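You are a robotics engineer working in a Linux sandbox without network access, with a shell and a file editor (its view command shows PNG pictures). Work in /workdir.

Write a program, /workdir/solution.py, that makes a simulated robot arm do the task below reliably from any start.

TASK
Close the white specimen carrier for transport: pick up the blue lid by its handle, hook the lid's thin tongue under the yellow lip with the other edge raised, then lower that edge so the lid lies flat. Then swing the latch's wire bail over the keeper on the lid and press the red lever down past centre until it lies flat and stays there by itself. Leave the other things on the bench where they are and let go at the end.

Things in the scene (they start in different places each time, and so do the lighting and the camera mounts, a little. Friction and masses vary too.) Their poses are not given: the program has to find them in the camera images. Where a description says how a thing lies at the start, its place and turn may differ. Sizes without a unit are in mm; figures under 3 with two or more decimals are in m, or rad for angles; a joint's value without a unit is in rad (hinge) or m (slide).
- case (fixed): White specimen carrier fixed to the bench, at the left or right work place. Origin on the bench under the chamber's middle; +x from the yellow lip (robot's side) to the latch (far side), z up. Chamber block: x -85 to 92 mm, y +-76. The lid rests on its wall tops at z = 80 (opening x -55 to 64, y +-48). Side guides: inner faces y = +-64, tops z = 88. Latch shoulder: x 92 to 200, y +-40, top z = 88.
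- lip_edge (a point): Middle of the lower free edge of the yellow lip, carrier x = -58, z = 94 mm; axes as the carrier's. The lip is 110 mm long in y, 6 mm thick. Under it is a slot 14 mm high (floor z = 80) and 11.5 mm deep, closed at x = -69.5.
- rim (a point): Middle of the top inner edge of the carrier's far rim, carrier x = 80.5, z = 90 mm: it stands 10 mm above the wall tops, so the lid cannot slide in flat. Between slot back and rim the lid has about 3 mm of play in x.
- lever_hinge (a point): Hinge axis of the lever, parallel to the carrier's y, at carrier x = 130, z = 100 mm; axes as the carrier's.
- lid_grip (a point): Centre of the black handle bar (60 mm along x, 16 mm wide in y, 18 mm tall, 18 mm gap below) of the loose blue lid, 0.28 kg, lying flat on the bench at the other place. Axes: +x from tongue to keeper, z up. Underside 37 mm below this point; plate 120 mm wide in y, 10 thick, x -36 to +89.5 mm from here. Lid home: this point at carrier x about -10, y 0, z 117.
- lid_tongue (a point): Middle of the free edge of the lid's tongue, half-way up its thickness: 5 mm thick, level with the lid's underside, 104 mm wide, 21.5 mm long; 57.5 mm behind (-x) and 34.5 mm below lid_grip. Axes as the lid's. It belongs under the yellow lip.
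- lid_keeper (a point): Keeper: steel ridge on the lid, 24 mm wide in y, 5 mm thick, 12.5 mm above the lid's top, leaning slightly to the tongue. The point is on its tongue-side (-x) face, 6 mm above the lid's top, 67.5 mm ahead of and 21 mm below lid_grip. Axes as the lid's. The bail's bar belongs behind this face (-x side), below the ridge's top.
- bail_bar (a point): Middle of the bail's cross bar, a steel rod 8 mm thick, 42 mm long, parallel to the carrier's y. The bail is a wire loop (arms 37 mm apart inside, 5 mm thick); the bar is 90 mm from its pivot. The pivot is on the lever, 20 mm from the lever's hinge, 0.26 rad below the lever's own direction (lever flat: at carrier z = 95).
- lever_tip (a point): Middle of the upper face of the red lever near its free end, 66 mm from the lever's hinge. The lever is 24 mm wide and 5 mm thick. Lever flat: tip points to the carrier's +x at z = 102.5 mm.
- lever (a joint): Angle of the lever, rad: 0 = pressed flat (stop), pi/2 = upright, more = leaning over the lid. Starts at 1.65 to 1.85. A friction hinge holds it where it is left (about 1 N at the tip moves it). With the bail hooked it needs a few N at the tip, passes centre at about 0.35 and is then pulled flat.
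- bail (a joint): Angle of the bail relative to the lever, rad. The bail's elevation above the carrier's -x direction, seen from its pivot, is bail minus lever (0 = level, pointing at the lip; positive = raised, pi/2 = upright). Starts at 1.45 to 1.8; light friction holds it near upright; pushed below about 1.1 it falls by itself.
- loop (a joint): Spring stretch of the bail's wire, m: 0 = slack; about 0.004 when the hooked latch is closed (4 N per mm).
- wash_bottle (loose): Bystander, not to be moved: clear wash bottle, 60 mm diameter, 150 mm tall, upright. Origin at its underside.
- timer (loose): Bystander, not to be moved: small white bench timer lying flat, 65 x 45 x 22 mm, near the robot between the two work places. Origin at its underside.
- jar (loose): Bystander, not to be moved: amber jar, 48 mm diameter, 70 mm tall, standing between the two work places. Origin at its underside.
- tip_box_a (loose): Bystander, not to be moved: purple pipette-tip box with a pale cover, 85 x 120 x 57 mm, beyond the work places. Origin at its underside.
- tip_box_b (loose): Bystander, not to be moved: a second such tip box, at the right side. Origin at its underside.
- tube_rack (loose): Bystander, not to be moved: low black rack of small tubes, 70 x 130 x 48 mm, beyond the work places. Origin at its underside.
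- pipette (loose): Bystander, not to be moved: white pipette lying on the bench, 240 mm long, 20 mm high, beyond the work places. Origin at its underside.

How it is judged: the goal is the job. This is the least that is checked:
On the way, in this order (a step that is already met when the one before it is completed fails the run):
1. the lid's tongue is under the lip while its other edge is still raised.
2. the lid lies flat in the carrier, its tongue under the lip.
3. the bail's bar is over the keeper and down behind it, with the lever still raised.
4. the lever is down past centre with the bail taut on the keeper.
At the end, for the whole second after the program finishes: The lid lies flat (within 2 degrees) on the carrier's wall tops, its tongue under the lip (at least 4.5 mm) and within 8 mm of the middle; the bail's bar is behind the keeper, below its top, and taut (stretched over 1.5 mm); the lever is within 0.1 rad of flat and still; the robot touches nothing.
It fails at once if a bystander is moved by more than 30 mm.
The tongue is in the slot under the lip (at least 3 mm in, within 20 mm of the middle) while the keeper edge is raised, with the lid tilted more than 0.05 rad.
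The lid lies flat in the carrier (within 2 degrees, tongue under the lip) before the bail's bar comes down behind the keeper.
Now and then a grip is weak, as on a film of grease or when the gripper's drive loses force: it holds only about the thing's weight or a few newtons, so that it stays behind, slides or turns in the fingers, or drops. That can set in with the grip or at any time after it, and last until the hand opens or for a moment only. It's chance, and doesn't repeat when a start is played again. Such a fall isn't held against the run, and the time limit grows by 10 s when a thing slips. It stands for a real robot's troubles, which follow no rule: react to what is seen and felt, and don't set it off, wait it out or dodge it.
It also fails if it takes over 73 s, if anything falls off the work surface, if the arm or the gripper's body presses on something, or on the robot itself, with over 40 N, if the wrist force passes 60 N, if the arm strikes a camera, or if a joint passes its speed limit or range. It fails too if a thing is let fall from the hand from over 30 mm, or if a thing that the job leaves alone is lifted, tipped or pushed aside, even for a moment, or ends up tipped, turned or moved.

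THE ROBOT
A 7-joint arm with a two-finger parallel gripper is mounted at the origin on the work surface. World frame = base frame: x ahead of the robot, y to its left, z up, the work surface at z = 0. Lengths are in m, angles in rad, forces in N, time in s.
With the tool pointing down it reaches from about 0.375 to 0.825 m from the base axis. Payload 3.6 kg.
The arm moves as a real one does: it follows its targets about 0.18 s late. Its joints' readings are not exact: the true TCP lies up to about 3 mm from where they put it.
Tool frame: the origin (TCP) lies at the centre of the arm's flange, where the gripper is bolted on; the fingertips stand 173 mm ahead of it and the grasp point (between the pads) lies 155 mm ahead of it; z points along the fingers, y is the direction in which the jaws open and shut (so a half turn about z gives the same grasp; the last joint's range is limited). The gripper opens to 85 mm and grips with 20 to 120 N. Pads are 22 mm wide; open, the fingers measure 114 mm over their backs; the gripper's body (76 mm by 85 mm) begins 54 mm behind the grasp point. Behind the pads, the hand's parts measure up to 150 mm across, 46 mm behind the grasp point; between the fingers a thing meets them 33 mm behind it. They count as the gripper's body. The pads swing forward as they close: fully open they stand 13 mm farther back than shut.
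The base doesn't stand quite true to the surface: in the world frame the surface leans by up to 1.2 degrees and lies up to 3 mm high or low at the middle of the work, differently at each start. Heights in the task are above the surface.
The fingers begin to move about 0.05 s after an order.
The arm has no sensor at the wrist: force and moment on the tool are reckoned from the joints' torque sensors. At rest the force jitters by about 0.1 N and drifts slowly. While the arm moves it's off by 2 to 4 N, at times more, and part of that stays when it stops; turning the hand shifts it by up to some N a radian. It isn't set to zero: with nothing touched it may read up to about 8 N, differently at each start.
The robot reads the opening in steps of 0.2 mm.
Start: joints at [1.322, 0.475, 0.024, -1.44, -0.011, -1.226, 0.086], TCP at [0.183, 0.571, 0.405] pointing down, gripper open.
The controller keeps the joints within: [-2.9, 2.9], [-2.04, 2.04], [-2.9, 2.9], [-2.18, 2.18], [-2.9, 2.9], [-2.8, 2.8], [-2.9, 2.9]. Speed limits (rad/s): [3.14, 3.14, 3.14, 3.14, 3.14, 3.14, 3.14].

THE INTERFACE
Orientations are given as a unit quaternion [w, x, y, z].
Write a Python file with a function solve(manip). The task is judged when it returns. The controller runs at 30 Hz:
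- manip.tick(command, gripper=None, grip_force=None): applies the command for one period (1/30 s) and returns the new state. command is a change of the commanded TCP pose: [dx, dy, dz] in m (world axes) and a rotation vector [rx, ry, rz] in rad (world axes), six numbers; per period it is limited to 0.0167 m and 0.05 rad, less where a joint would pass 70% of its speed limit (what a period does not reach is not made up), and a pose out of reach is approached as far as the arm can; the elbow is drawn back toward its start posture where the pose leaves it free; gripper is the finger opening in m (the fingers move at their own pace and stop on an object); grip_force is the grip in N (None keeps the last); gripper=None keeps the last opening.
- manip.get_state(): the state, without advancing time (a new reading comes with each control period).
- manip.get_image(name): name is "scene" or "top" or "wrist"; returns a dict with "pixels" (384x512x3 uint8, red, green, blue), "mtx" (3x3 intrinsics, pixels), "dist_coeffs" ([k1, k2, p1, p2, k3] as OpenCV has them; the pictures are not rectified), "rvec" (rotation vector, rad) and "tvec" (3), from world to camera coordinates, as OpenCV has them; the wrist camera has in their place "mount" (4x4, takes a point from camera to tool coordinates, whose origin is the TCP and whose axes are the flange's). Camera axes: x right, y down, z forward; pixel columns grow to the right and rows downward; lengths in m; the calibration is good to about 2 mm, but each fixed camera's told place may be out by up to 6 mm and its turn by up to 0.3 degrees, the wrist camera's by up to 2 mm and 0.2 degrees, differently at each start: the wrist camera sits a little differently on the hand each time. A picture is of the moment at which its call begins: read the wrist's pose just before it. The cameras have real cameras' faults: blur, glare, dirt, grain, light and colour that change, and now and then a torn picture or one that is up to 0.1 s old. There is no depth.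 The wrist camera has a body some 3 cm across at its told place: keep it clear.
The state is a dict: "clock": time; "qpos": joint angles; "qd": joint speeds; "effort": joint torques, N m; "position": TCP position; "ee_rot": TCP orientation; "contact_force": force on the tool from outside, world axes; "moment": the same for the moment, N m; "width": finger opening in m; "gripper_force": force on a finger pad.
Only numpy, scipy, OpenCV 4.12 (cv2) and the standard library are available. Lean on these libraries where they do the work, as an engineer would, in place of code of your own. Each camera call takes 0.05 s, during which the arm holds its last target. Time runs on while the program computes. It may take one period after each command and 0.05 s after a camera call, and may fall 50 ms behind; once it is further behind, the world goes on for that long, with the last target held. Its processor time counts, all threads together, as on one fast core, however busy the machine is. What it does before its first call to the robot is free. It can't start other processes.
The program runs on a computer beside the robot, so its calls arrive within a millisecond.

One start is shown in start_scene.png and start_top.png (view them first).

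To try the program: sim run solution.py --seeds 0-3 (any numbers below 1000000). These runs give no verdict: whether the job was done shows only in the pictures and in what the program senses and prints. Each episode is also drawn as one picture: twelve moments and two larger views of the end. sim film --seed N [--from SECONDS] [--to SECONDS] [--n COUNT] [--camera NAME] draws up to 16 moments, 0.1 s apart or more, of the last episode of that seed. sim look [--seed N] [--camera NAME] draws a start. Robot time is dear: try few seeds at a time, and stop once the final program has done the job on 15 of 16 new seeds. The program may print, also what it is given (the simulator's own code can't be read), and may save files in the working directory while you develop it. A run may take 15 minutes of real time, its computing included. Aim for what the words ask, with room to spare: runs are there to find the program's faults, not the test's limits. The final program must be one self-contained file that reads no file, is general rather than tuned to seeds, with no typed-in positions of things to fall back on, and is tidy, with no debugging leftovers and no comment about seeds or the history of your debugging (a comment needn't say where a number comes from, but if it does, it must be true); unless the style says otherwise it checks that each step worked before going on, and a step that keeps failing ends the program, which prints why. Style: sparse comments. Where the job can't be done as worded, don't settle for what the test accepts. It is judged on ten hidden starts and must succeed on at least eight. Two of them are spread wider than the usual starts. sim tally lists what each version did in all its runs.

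View /workdir/start_scene.png

View /workdir/start_top.png

```bash
cd /workdir; ls -la; sim --help; sim run --help; sim look --help; sim film --help; nproc; python3 -V
```

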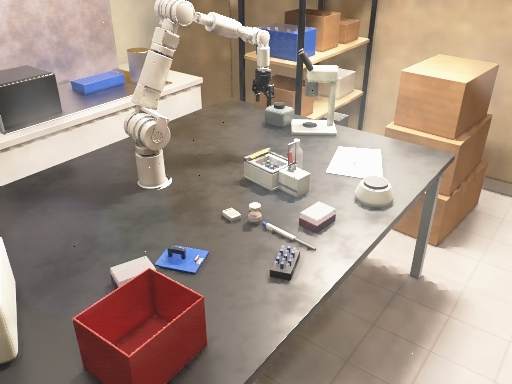

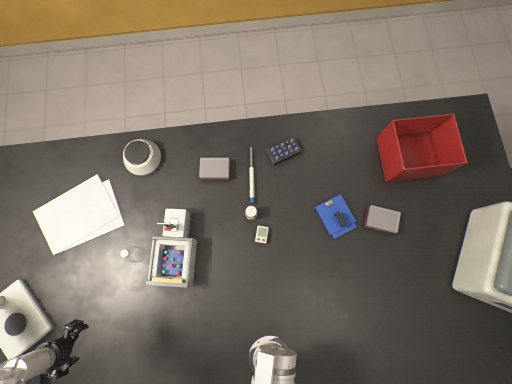

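```text
total 500
drwxr-xr-x  3 agent agent   4096 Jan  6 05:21 .
drwxr-xr-x 23 root  root    4096 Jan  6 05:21 ..
drwxr-xr-x  2 agent agent   4096 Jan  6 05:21 pics
-rw-r--r--  1 agent agent 259206 Jan  1  1970 start_scene.png
-rw-r--r--  1 agent agent 233848 Jan  1  1970 start_top.png
usage: sim [-h] {run,look,film,tally} ...

positional arguments:
  {run,look,film,tally}

options:
  -h, --help            show this help message and exit
usage: sim run [-h] [--seeds SEEDS] [--film] program

positional arguments:
  program

options:
  -h, --help     show this help message and exit
  --seeds SEEDS
  --film
usage: sim look [-h] [--seed SEED] [--camera CAMERA]

options:
  -h, --help       show this help message and exit
  --seed SEED
  --camera CAMERA
usage: sim film [-h] [--seed SEED] [--from START] [--to STOP] [--n N]
                [--camera CAMERA]

options:
  -h, --help       show this help message and exit
  --seed SEED
  --from START
  --to STOP
  --n N
  --camera CAMERA
4
Python 3.13.15
```

```bash
cd /workdir; sim look --seed 1; sim look --seed 2 --camera top;  sim look --seed 2 --camera wrist; ls pics; sim tally; python3 -c "import cv2,scipy,numpy;print(cv2.__version__,scipy.__version__,numpy.__version__)"; pip list 2>/dev/null
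```

```text
picture: /workdir/pics/look_1.png
picture: /workdir/pics/look_2.png
picture: /workdir/pics/look_3.png
look_1.png
look_2.png
look_3.png
no runs yet
4.12.0 1.16.1 2.3.5
```

View /workdir/pics/look_1.png

View /workdir/pics/look_2.png

View /workdir/pics/look_3.png

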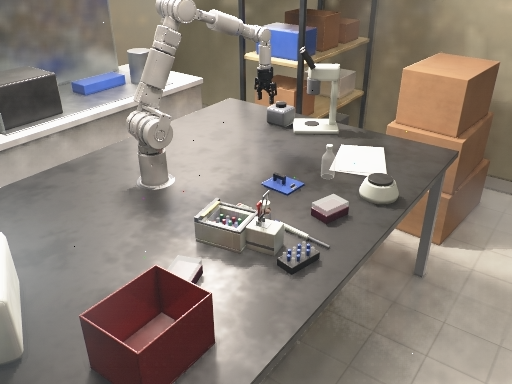

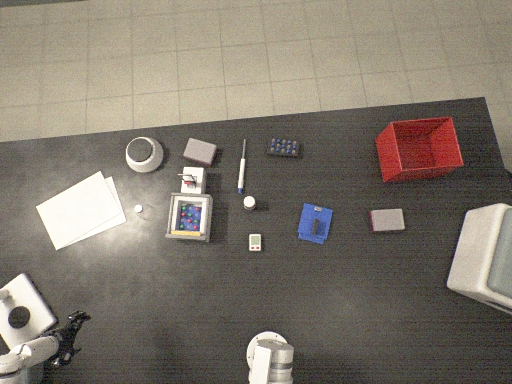

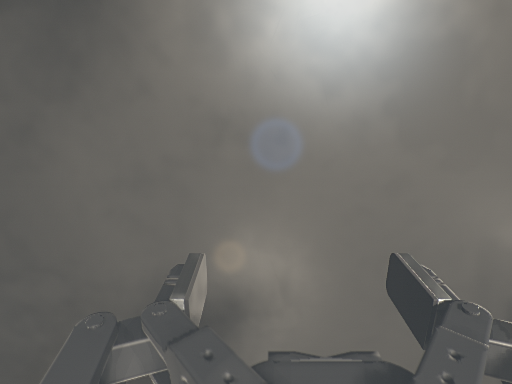

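```bash
cd /workdir; mkdir -p dev data; cat > dev/p0.py <<'E'
import numpy as np, pickle, time
def solve(m):
    np.set_printoptions(precision=4, suppress=True)
    s=m.get_state(); print(s)
    d={}
    for n in ("scene","top","wrist"):
        im=m.get_image(n); d[n]=im
        print(n,{k:v for k,v in im.items() if k!='pixels'})
    d['s']=s
    pickle.dump(d,open('/workdir/data/p0_%d.pkl'%(time.time()*1000%1e8),'wb'))
    print(m.get_state())
E
sim run dev/p0.py --seeds 0; ls data pics
```

```text
seed 0: ran (1.45 s)
  peaks (forces smoothed over 0.04 s; joint_speed as a share of its limit): {'wrist_N': 0.17, 'joint_speed': 0.0}
  printed:
    {'clock': 0.0, 'qpos': array([ 1.3209,  0.4792,  0.0264, -1.4437, -0.0114, -1.224 ,  0.0843]), 'qd': array([-0.0014, -0.0014, -0.0008,  0.0007,  0.0008,  0.0025,  0.0003]), 'effort': array([  0.8178, -38.4043,  -1.8384,  13.4954,  -1.3727,  -0.4768,
            -0.083 ]), 'position': array([0.1821, 0.5718, 0.401 ]), 'ee_rot': array([ 0.0012,  0.8067,  0.5909, -0.0025]), 'contact_force': array([ 1.7754,  1.1245, -1.7376]), 'moment': array([ 0.1452, -0.3737, -0.0936]), 'gripper_force': 0.0, 'width': 0.08543999999999999}
    scene {'mtx': array([[483.6 ,   0.  , 265.66],
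           [  0.  , 483.6 , 191.1 ],
           [  0.  ,   0.  ,   1.  ]]), 'dist_coeffs': array([0.0327, 0.    , 0.    , 0.    , 0.    ]), 'rvec': array([ 2.0004,  0.6473, -0.3694]), 'tvec': array([-0.4748, -0.0488,  2.102 ])}
    top {'mtx': array([[313.168,   0.   , 257.476],
           [  0.   , 312.816, 193.404],
           [  0.   ,   0.   ,   1.   ]]), 'dist_coeffs': array([-0.0517,  0.0628,  0.0005,  0.001 , -0.0213]), 'rvec': array([ 2.0762, -2.1322,  0.2137]), 'tvec': array([-0.0061,  0.6155,  1.156 ])}
    wrist {'mtx': array([[315.   ,   0.   , 258.204],
           [  0.   , 314.56 , 193.02 ],
           [  0.   ,   0.   ,   1.   ]]), 'dist_coeffs': array([-0.0551,  0.0614, -0.0003,  0.0012, -0.0211]), 'mount': array([[-0.0016, -0.9531, -0.3026,  0.0762],
           [ 1.    , -0.0019,  0.0007, -0.0183],
           [-0.0013, -0.3026,  0.9531,  0.0309],
           [ 0.    ,  0.    ,  0.    ,  1.    ]])}
    {'clock': 0.15, 'qpos': array([ 1.321 ,  0.4793,  0.0264, -1.4438, -0.0113, -1.224 ,  0.0843]), 'qd': array([ 0.0003,  0.0005,  0.0003,  0.0007,  0.    , -0.0011, -0.0013]), 'effort': array([  0.8811, -38.3536,  -1.7571,  13.5737,  -1.3941,  -0.4015,
            -0.084 ]), 'position': array([0.1821, 0.5718, 0.401 ]), 'ee_rot': array([ 0.0012,  0.8067,  0.5909, -0.0025]), 'contact_force': array([ 1.7625,  0.929 , -1.8972]), 'moment': array([ 0.0945, -0.3775, -0.0806]), 'gripper_force': 0.0, 'width': 0.08543999999999999}
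1 run
data:
p0_12961264.pkl

pics:
look_1.png
look_2.png
look_3.png
```

```bash
cd /workdir; cat > dev/p1.py <<'E'
import numpy as np, pickle, time, cv2
from scipy.spatial.transform import Rotation as Rot
def back(im,uv,z):
    n=cv2.undistortPoints(np.array(uv,float).reshape(-1,1,2),im['mtx'],im['dist_coeffs']).reshape(-1,2)
    R=cv2.Rodrigues(im['rvec'])[0]; c=-R.T@im['tvec']; d=np.c_[n,np.ones(len(n))]@R
    return c+d*((z-c[2])/d[:,2])[:,None]
def blob(im,mask,z):
    n,l,st,ce=cv2.connectedComponentsWithStats(mask.astype(np.uint8))
    P=back(im,ce,z); best=None
    for i in range(1,n):
        if .3<P[i,0]<.8 and abs(P[i,1])<.45 and (best is None or st[i,4]>st[best,4]): best=i
    return P[best],st[best,4]
def pose(s): return s['position'],Rot.from_quat(s['ee_rot'],scalar_first=True)
def down(yaw,pitch=0): return Rot.from_euler('z',yaw)*Rot.from_euler('y',pitch)*Rot.from_euler('x',np.pi)
log=[]
def move(m,p,R,v=.35):
    p0,R0=pose(m.get_state()); dp=np.array(p)-p0; dr=(R*R0.inv()).as_rotvec()
    n=int(30*max(.4,1.57*np.linalg.norm(dp)/v,1.57*np.linalg.norm(dr)/1.2))
    u=np.diff((1-np.cos(np.linspace(0,np.pi,n+1)))/2)
    for k in u: log.append((m.tick(np.r_[dp*k,dr*k]),np.r_[dp*k,dr*k]))
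    for k in range(14): log.append((m.tick(np.zeros(6)),np.zeros(6)))
    print(np.array(p)-log[-1][0]['position'],log[-1][0]['contact_force'],log[-1][0]['qpos'])
def solve(m):
    np.set_printoptions(precision=4, suppress=True)
    top=m.get_image('top'); d=dict(top=top,scene=m.get_image('scene'),w=[])
    h=cv2.cvtColor(cv2.GaussianBlur(top['pixels'],(3,3),0),cv2.COLOR_RGB2HSV)
    L,a=blob(top,(h[...,0]>100)&(h[...,0]<125)&(h[...,1]>110)&(h[...,2]>70),.01)
    Y,b=blob(top,(h[...,0]>15)&(h[...,0]<35)&(h[...,1]>70)&(h[...,2]>120),.1)
    print(L,a,Y,b)
    vs=[(Y+[.08,0,.30],down(0)),(Y+[.08,0,.22],down(0)),(Y+[.2,0,.28],down(0,.25)),(L+[-.0,0,.32],down(0)),(L+[0,0,.24],down(0))]
    if L[1]>Y[1]: vs=vs[3:]+vs[:3]
    for p,R in vs:
        if p[0]-Y[0]==0.08: pass
        move(m,p+[0,0,.04],R); s=m.get_state(); d['w'].append((s,m.get_image('wrist')))
    d['log']=log
    pickle.dump(d,open('/workdir/data/p1_%d.pkl'%(time.time()*1000%1e8),'wb'))
E
sim run dev/p1.py --seeds 0-1; ls data
cat > dev/show.py <<'E'
import pickle,sys,cv2,numpy as np
for i,f in enumerate(sys.argv[1:]):
    d=pickle.load(open(f,'rb'))
    ims=[d['top']['pixels']]+[w[1]['pixels'] for w in d['w']]
    g=np.vstack([np.hstack(ims[:3]),np.hstack(ims[3:6])])
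    cv2.imwrite(f'/workdir/pics/g{i}.png',g[...,::-1])
E
python3 dev/show.py data/p1_*
```

```text
seed 0: ran (9.32 s)
  peaks (forces smoothed over 0.04 s; joint_speed as a share of its limit): {'wrist_N': 2.09, 'joint_speed': 0.37}
  printed:
    [ 0.5778 -0.2182  0.01  ] 792 [0.3485 0.2769 0.1   ] 97
    [-0.001  -0.0012 -0.0027] [ 2.4144 -1.0842 -3.4119] [ 0.8734  0.339  -0.2789 -1.5765  0.0926 -1.2374  0.5821]
    [ 0.0004  0.0018 -0.002 ] [ 5.7151 -2.7073 -3.2106] [ 0.8219  0.3916 -0.2154 -1.7168  0.0964 -1.0407  0.5761]
    [0.0001 0.0007 0.0013] [ 5.5746 -2.2313 -5.6015] [ 0.5363  0.5736 -0.0417 -1.2425  0.1411 -1.5479  0.4802]
    [-0.002  -0.0024 -0.0008] [ 2.9192 -2.5937 -3.0926] [-0.2366  0.5553 -0.0735 -1.4096  0.0426 -1.1774 -0.319 ]
    [ 0.0017  0.0043 -0.001 ] [ 4.933  -2.0739 -2.2267] [-0.2612  0.6252 -0.0525 -1.511   0.0368 -1.0054 -0.3148]
seed 1: ran (9.25 s)
  peaks (forces smoothed over 0.04 s; joint_speed as a share of its limit): {'wrist_N': 1.54, 'joint_speed': 0.42}
  printed:
    [0.4643 0.2926 0.01  ] 832 [ 0.4619 -0.1515  0.1   ] 49
    [-0.0025 -0.003  -0.0006] [-3.8992 -1.7306 -1.1756] [ 0.8212  0.4728 -0.2506 -1.5753  0.1234 -1.1089  0.5421]
    [-0.0014  0.0045 -0.0022] [-2.1508 -0.9668 -0.8774] [ 0.7665  0.5359 -0.1849 -1.6919  0.1184 -0.9219  0.5436]
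    [-0.0003 -0.0001  0.0011] [-4.573  -2.2653 -0.2248] [-0.0859  0.4152 -0.1529 -1.46    0.0632 -1.2726 -0.2455]
    [ 0.0004  0.0001 -0.0016] [-2.795  -1.2538  0.4882] [-0.1104  0.4673 -0.1175 -1.5863  0.061  -1.0892 -0.2418]
    [0.0005 0.0001 0.001 ] [-1.9184 -2.0422  0.1237] [-0.1603  0.7104  0.0216 -1.0172 -0.05   -1.6614 -0.1398]
seed 0 drawn, picture: /workdir/pics/film_3_0.png
seed 1 drawn, picture: /workdir/pics/film_3_1.png
2 run
p0_12961264.pkl
p1_13021012.pkl
p1_13021113.pkl
```

View /workdir/pics/g0.png

View /workdir/pics/g1.png

View /workdir/pics/film_3_0.png

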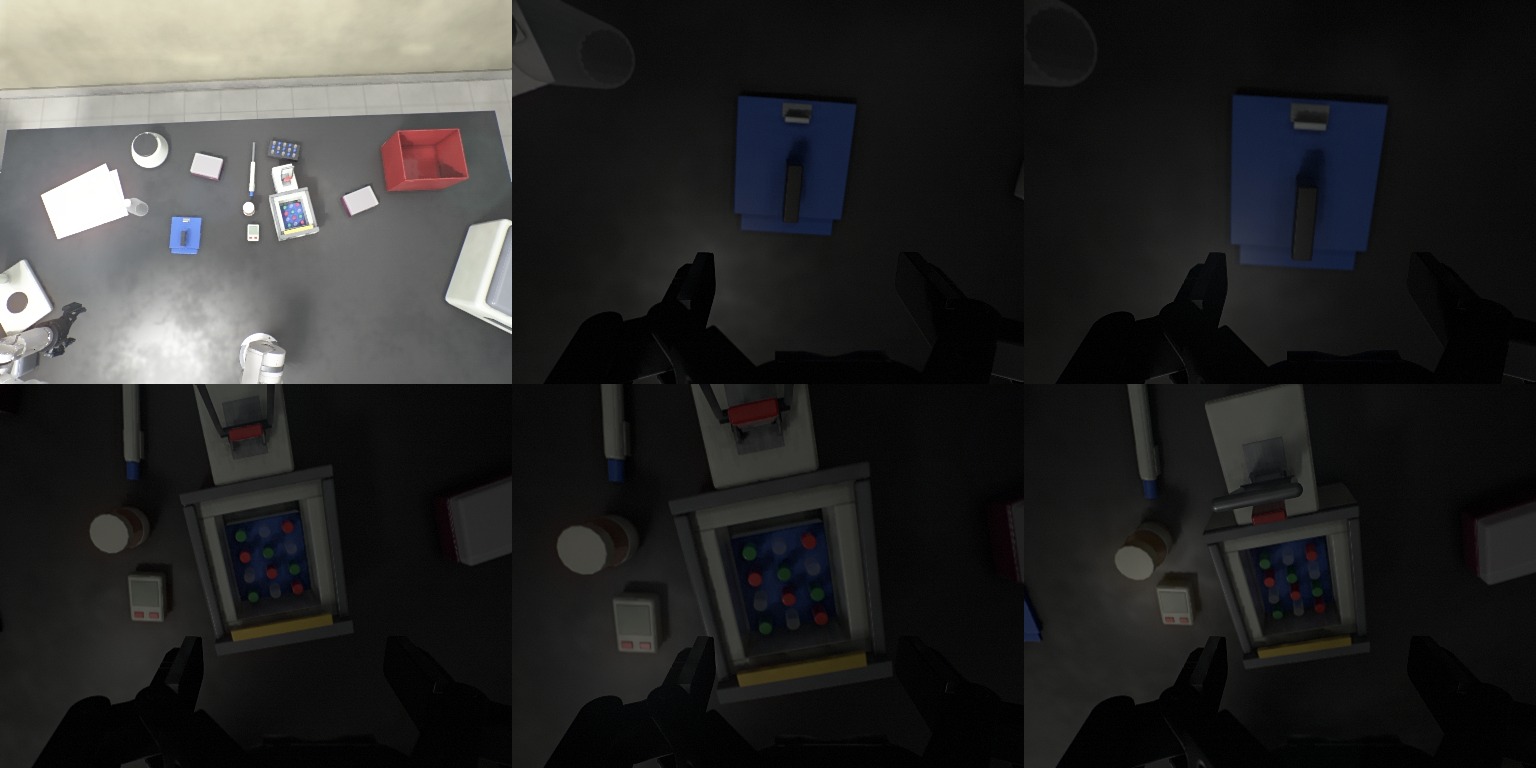

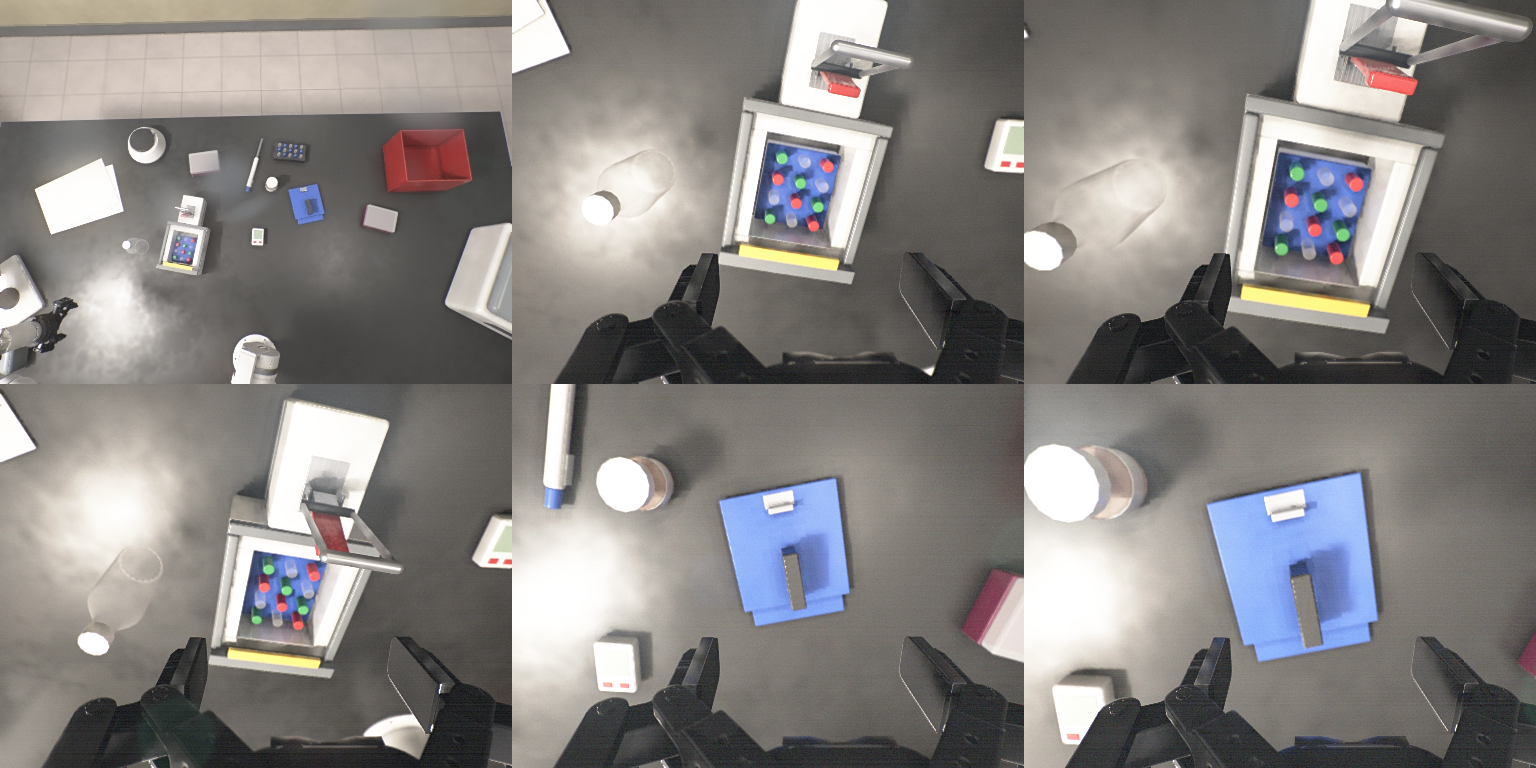

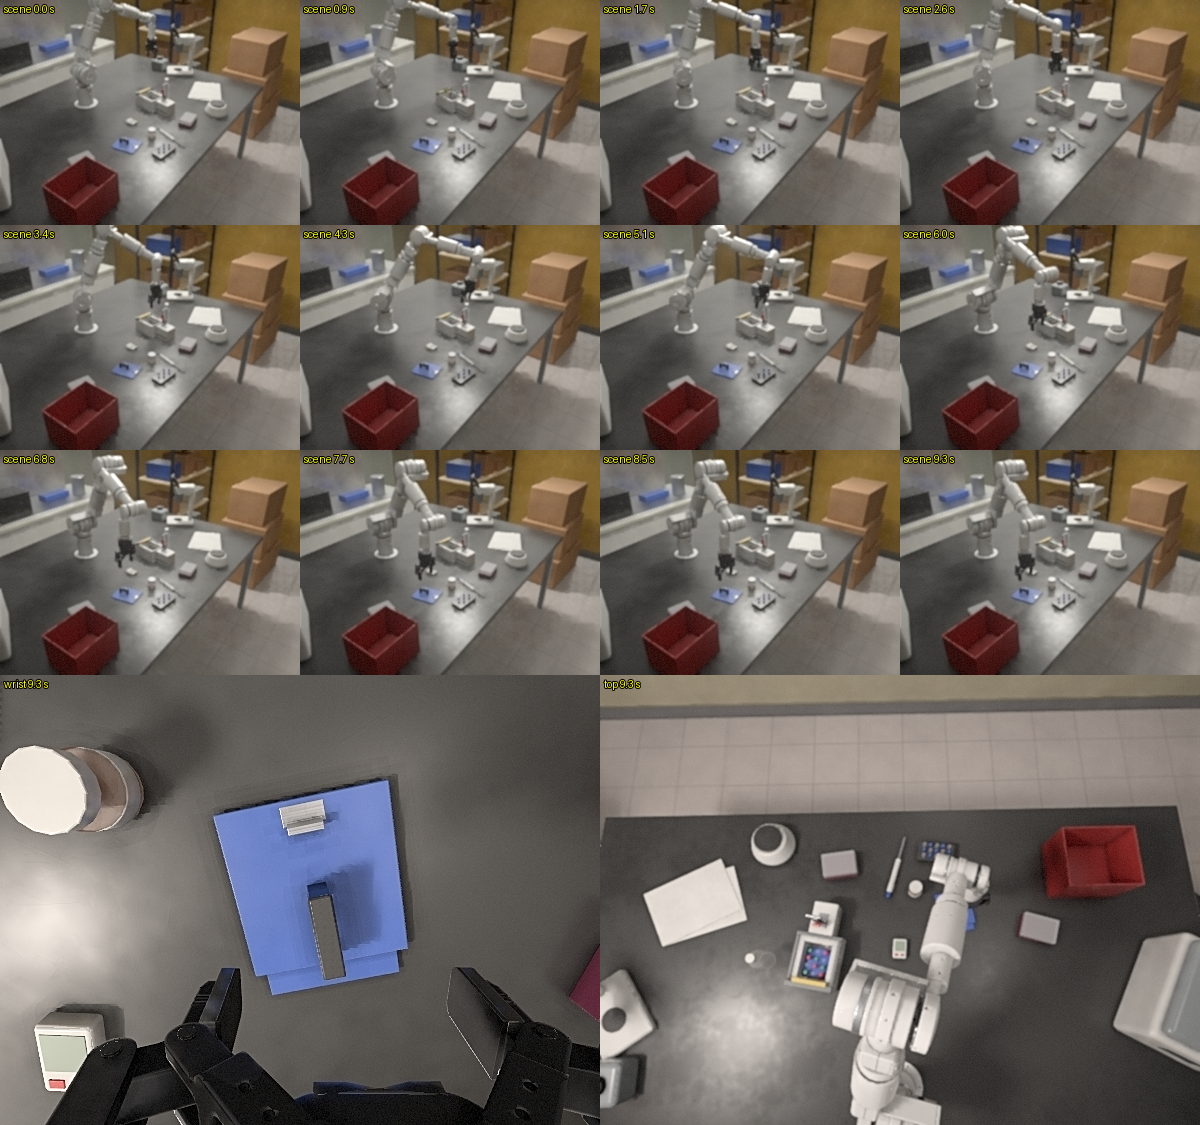

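```bash
cd /workdir; cat > dev/z.py <<'E'
import pickle,sys,cv2,numpy as np,glob
np.set_printoptions(precision=2,suppress=True,linewidth=160)
a=pickle.load(open('data/p1_13021113.pkl','rb')); b=pickle.load(open('data/p1_13021012.pkl','rb'))
def up(p,x0,y0,w,h,s,g=1): return cv2.resize(np.clip(p[y0:y0+h,x0:x0+w].astype(float)*g,0,255).astype(np.uint8),None,fx=s,fy=s,interpolation=cv2.INTER_CUBIC)
cv2.imwrite('pics/z0.png',np.hstack([up(a['w'][1][1]['pixels'],180,0,270,350,3),up(b['w'][3][1]['pixels'],140,0,270,350,3,3)])[...,::-1])
cv2.imwrite('pics/z1.png',np.hstack([up(a['w'][4][1]['pixels'],160,70,220,220,4),up(b['w'][1][1]['pixels'],180,70,220,220,4,3)])[...,::-1])
L=a['log']; c=a['log'][0][0]['position'].copy()
for i,(s,u) in enumerate(L[:150]):
    c=c+u[:3]
    if i%2==0: print(i,round(s['clock'],2),u[:3]*1e3,(c-s['position'])*1e3,s['contact_force'])
E
python3 dev/z.py
```

View /workdir/pics/z0.png

View /workdir/pics/z1.png

```text
0 0.13 [ 0.23 -0.28  0.04] [ 0.23 -0.28  0.04] [ 1.76  0.66 -1.87]
2 0.2 [ 1.16 -1.39  0.18] [ 2.09 -2.51  0.31] [ 1.35  0.79 -1.91]
4 0.27 [ 2.08 -2.49  0.33] [ 5.7  -6.85  0.88] [ 1.66  0.2  -1.64]
6 0.33 [ 2.96 -3.54  0.47] [ 10.81 -12.47   1.26] [-0.01 -0.85 -2.31]
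8 0.4 [ 3.79 -4.54  0.6 ] [ 16.45 -17.99   1.31] [ 0.39  1.57 -1.77]
10 0.47 [ 4.57 -5.47  0.72] [ 19.53 -22.47   1.25] [-1.08  2.54 -5.61]
12 0.53 [ 5.28 -6.32  0.84] [ 22.65 -26.85   1.19] [ 1.45  3.08 -2.73]
14 0.6 [ 5.91 -7.08  0.94] [ 25.68 -31.01   1.22] [ 1.53  0.73 -2.36]
16 0.67 [ 6.45 -7.72  1.02] [ 28.45 -34.84   1.32] [ 0.55  1.37 -3.53]
18 0.73 [ 6.89 -8.25  1.09] [ 31.06 -38.35   1.56] [ 3.3   3.07 -4.  ]
20 0.8 [ 7.23 -8.65  1.14] [ 33.33 -41.39   1.83] [ 2.01  1.83 -2.95]
22 0.87 [ 7.46 -8.93  1.18] [ 35.13 -43.83   2.05] [ 1.31  1.29 -2.51]
24 0.93 [ 7.57 -9.06  1.2 ] [ 36.4  -45.6    2.19] [ 1.52  0.9  -3.37]
26 1.0 [ 7.57 -9.06  1.2 ] [ 37.13 -46.67   2.27] [ 1.28  1.19 -3.05]
28 1.07 [ 7.46 -8.93  1.18] [ 37.29 -47.05   2.27] [ 2.97 -0.23 -2.26]
30 1.13 [ 7.23 -8.65  1.14] [ 36.82 -46.79   2.19] [ 2.8   1.52 -3.91]
32 1.2 [ 6.89 -8.25  1.09] [ 35.77 -45.84   2.03] [ 4.5   0.63 -3.38]
34 1.27 [ 6.45 -7.72  1.02] [ 34.29 -44.02   1.8 ] [ 3.24  0.02 -1.87]
36 1.33 [ 5.91 -7.08  0.94] [ 32.29 -41.51   1.49] [ 3.42 -0.41 -2.43]
38 1.4 [ 5.28 -6.32  0.84] [ 29.85 -38.     1.45] [ 3.77  1.48 -2.53]
40 1.47 [ 4.57 -5.47  0.72] [ 27.   -33.17   2.01] [ 3.56 -0.27 -2.22]
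42 1.53 [ 3.79 -4.54  0.6 ] [ 23.19 -27.21   1.79] [ 1.36 -1.17 -3.  ]
44 1.6 [ 2.96 -3.54  0.47] [ 18.54 -20.58   0.5 ] [ 5.75 -1.   -4.39]
46 1.67 [ 2.08 -2.49  0.33] [ 15.04 -15.56  -0.92] [ 2.86  0.86 -3.7 ]
48 1.73 [ 1.16 -1.39  0.18] [ 10.97 -10.03  -2.4 ] [ 5.76 -1.94 -3.31]
50 1.8 [ 0.23 -0.28  0.04] [ 6.63 -5.23 -3.31] [ 5.03 -3.46 -2.7 ]
52 1.87 [0. 0. 0.] [ 2.96 -1.38 -3.83] [ 3.93 -0.28 -3.68]
54 1.93 [0. 0. 0.] [ 0.8   0.88 -4.02] [ 5.4  -1.62 -2.94]
56 2.0 [0. 0. 0.] [ 0.05  1.05 -3.87] [ 5.02 -0.29 -3.85]
58 2.07 [0. 0. 0.] [-0.39  0.8  -3.57] [ 4.57 -0.79 -4.67]
60 2.13 [0. 0. 0.] [-0.72  0.31 -3.27] [ 4.31 -0.39 -5.18]
62 2.2 [0. 0. 0.] [-0.93 -0.35 -2.97] [ 4.09 -0.06 -4.3 ]
64 2.27 [0. 0. 0.] [-1.03 -1.18 -2.68] [ 2.41 -1.08 -3.41]
66 2.38 [-0.05 -0.09 -4.13] [-0.72 -2.69 -8.73] [ 3.32 -1.42 -4.64]
68 2.45 [-0.1  -0.19 -8.56] [ -0.09  -3.62 -23.11] [ 3.79 -1.49 -2.12]
70 2.52 [ -0.12  -0.24 -10.7 ] [ -0.04  -3.4  -39.24] [ 4.82 -2.31 -1.68]
72 2.58 [-0.11 -0.22 -9.97] [ -0.33  -2.22 -50.46] [ 5.97 -0.97 -0.98]
74 2.65 [-0.08 -0.15 -6.57] [ -0.53  -1.93 -50.3 ] [ 4.13 -2.13 -3.01]
76 2.72 [-0.02 -0.03 -1.41] [ -0.5   -1.77 -38.86] [ 3.31 -0.41 -3.9 ]
78 2.78 [0. 0. 0.] [ -0.29  -1.39 -24.59] [ 4.2  -1.2  -4.61]
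80 2.85 [0. 0. 0.] [ -0.11  -1.04 -15.65] [ 3.82 -3.36 -3.53]
82 2.92 [0. 0. 0.] [ -0.16  -0.78 -10.68] [ 5.26 -0.96 -2.97]
84 2.98 [0. 0. 0.] [-0.25 -0.55 -7.9 ] [ 4.72 -0.65 -2.62]
86 3.05 [0. 0. 0.] [-0.3  -0.4  -6.28] [ 6.83 -1.12 -3.73]
88 3.12 [0. 0. 0.] [-0.36 -0.26 -5.31] [ 6.36 -1.45 -3.62]
90 3.18 [0. 0. 0.] [-0.54 -0.06 -4.67] [ 5.72 -2.71 -3.21]
92 3.3 [2.71 0.04 1.32] [ 2.86  0.19 -2.05] [ 4.69 -2.05 -2.34]
94 3.37 [6.01 0.09 2.92] [12.83  0.55  3.28] [ 5.36 -2.03 -2.68]
96 3.43 [8.59 0.13 4.17] [26.45  1.75  9.88] [ 1.22 -2.46 -5.06]
98 3.5 [10.13  0.16  4.92] [37.94  1.57 15.29] [ 2.52 -0.55 -3.3 ]
100 3.57 [10.45  0.16  5.07] [46.22  1.16 19.26] [ 2.23 -2.47 -3.08]
102 3.63 [9.5  0.15 4.62] [49.33  0.6  20.95] [ 4.01 -2.82 -3.85]
104 3.7 [7.41 0.12 3.6 ] [46.4  -0.06 19.99] [ 4.38 -1.65 -3.93]
106 3.77 [4.43 0.07 2.15] [38.41 -0.16 16.44] [ 4.37 -3.7  -2.46]
108 3.83 [0.91 0.01 0.44] [25.53  0.55 10.74] [ 3.66 -1.65 -2.51]
110 3.9 [0. 0. 0.] [12.23  3.47  5.29] [ 4.33 -1.04 -3.51]
112 3.97 [0. 0. 0.] [3.95 6.82 1.81] [ 4.05 -3.3  -4.09]
114 4.03 [0. 0. 0.] [ 0.85  5.45 -0.03] [ 3.62 -0.06 -3.7 ]
116 4.1 [0. 0. 0.] [-0.5   4.45 -1.42] [ 3.84 -1.52 -4.14]
118 4.17 [0. 0. 0.] [-0.93  3.39 -2.35] [ 3.96 -0.79 -4.13]
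120 4.23 [0. 0. 0.] [-0.87  2.14 -2.88] [ 5.32 -2.35 -3.81]
122 4.3 [0. 0. 0.] [-0.55  0.71 -2.93] [ 5.57 -2.23 -5.6 ]
124 4.42 [ 0.05 -0.82 -0.08] [ 0.62 -3.51 -2.78] [ 3.42 -1.67 -5.53]
126 4.48 [ 0.11 -1.9  -0.19] [ 1.18 -8.06 -2.92] [ 4.07 -1.11 -2.84]
128 4.55 [ 0.18 -2.96 -0.29] [  0.37 -11.6   -3.44] [ 4.02 -1.83 -3.07]
130 4.62 [ 0.24 -4.   -0.39] [ -0.11 -15.92  -3.85] [ 1.71 -1.08 -3.46]
132 4.68 [ 0.3  -5.01 -0.49] [ -0.02 -20.28  -4.33] [ 3.52 -1.19 -3.58]
134 4.75 [ 0.36 -5.97 -0.58] [  0.22 -24.74  -5.04] [ 4.32 -2.39 -4.79]
136 4.82 [ 0.41 -6.87 -0.67] [  0.65 -29.73  -5.74] [ 4.48 -1.43 -3.81]
138 4.88 [ 0.47 -7.72 -0.76] [  1.01 -34.43  -6.43] [ 4.12 -0.1  -3.41]
140 4.95 [ 0.51 -8.5  -0.83] [  1.15 -38.36  -7.12] [ 4.16 -1.63 -4.69]
142 5.02 [ 0.55 -9.21 -0.9 ] [  1.25 -42.16  -7.73] [ 3.51 -0.51 -3.71]
144 5.08 [ 0.59 -9.83 -0.96] [  1.36 -45.91  -8.21] [ 3.41  0.09 -3.49]
146 5.15 [  0.62 -10.37  -1.02] [  1.45 -49.32  -8.61] [ 1.68 -1.37 -1.89]
148 5.22 [  0.65 -10.81  -1.06] [  1.52 -52.3   -8.96] [ 4.85 -1.34 -1.77]
```

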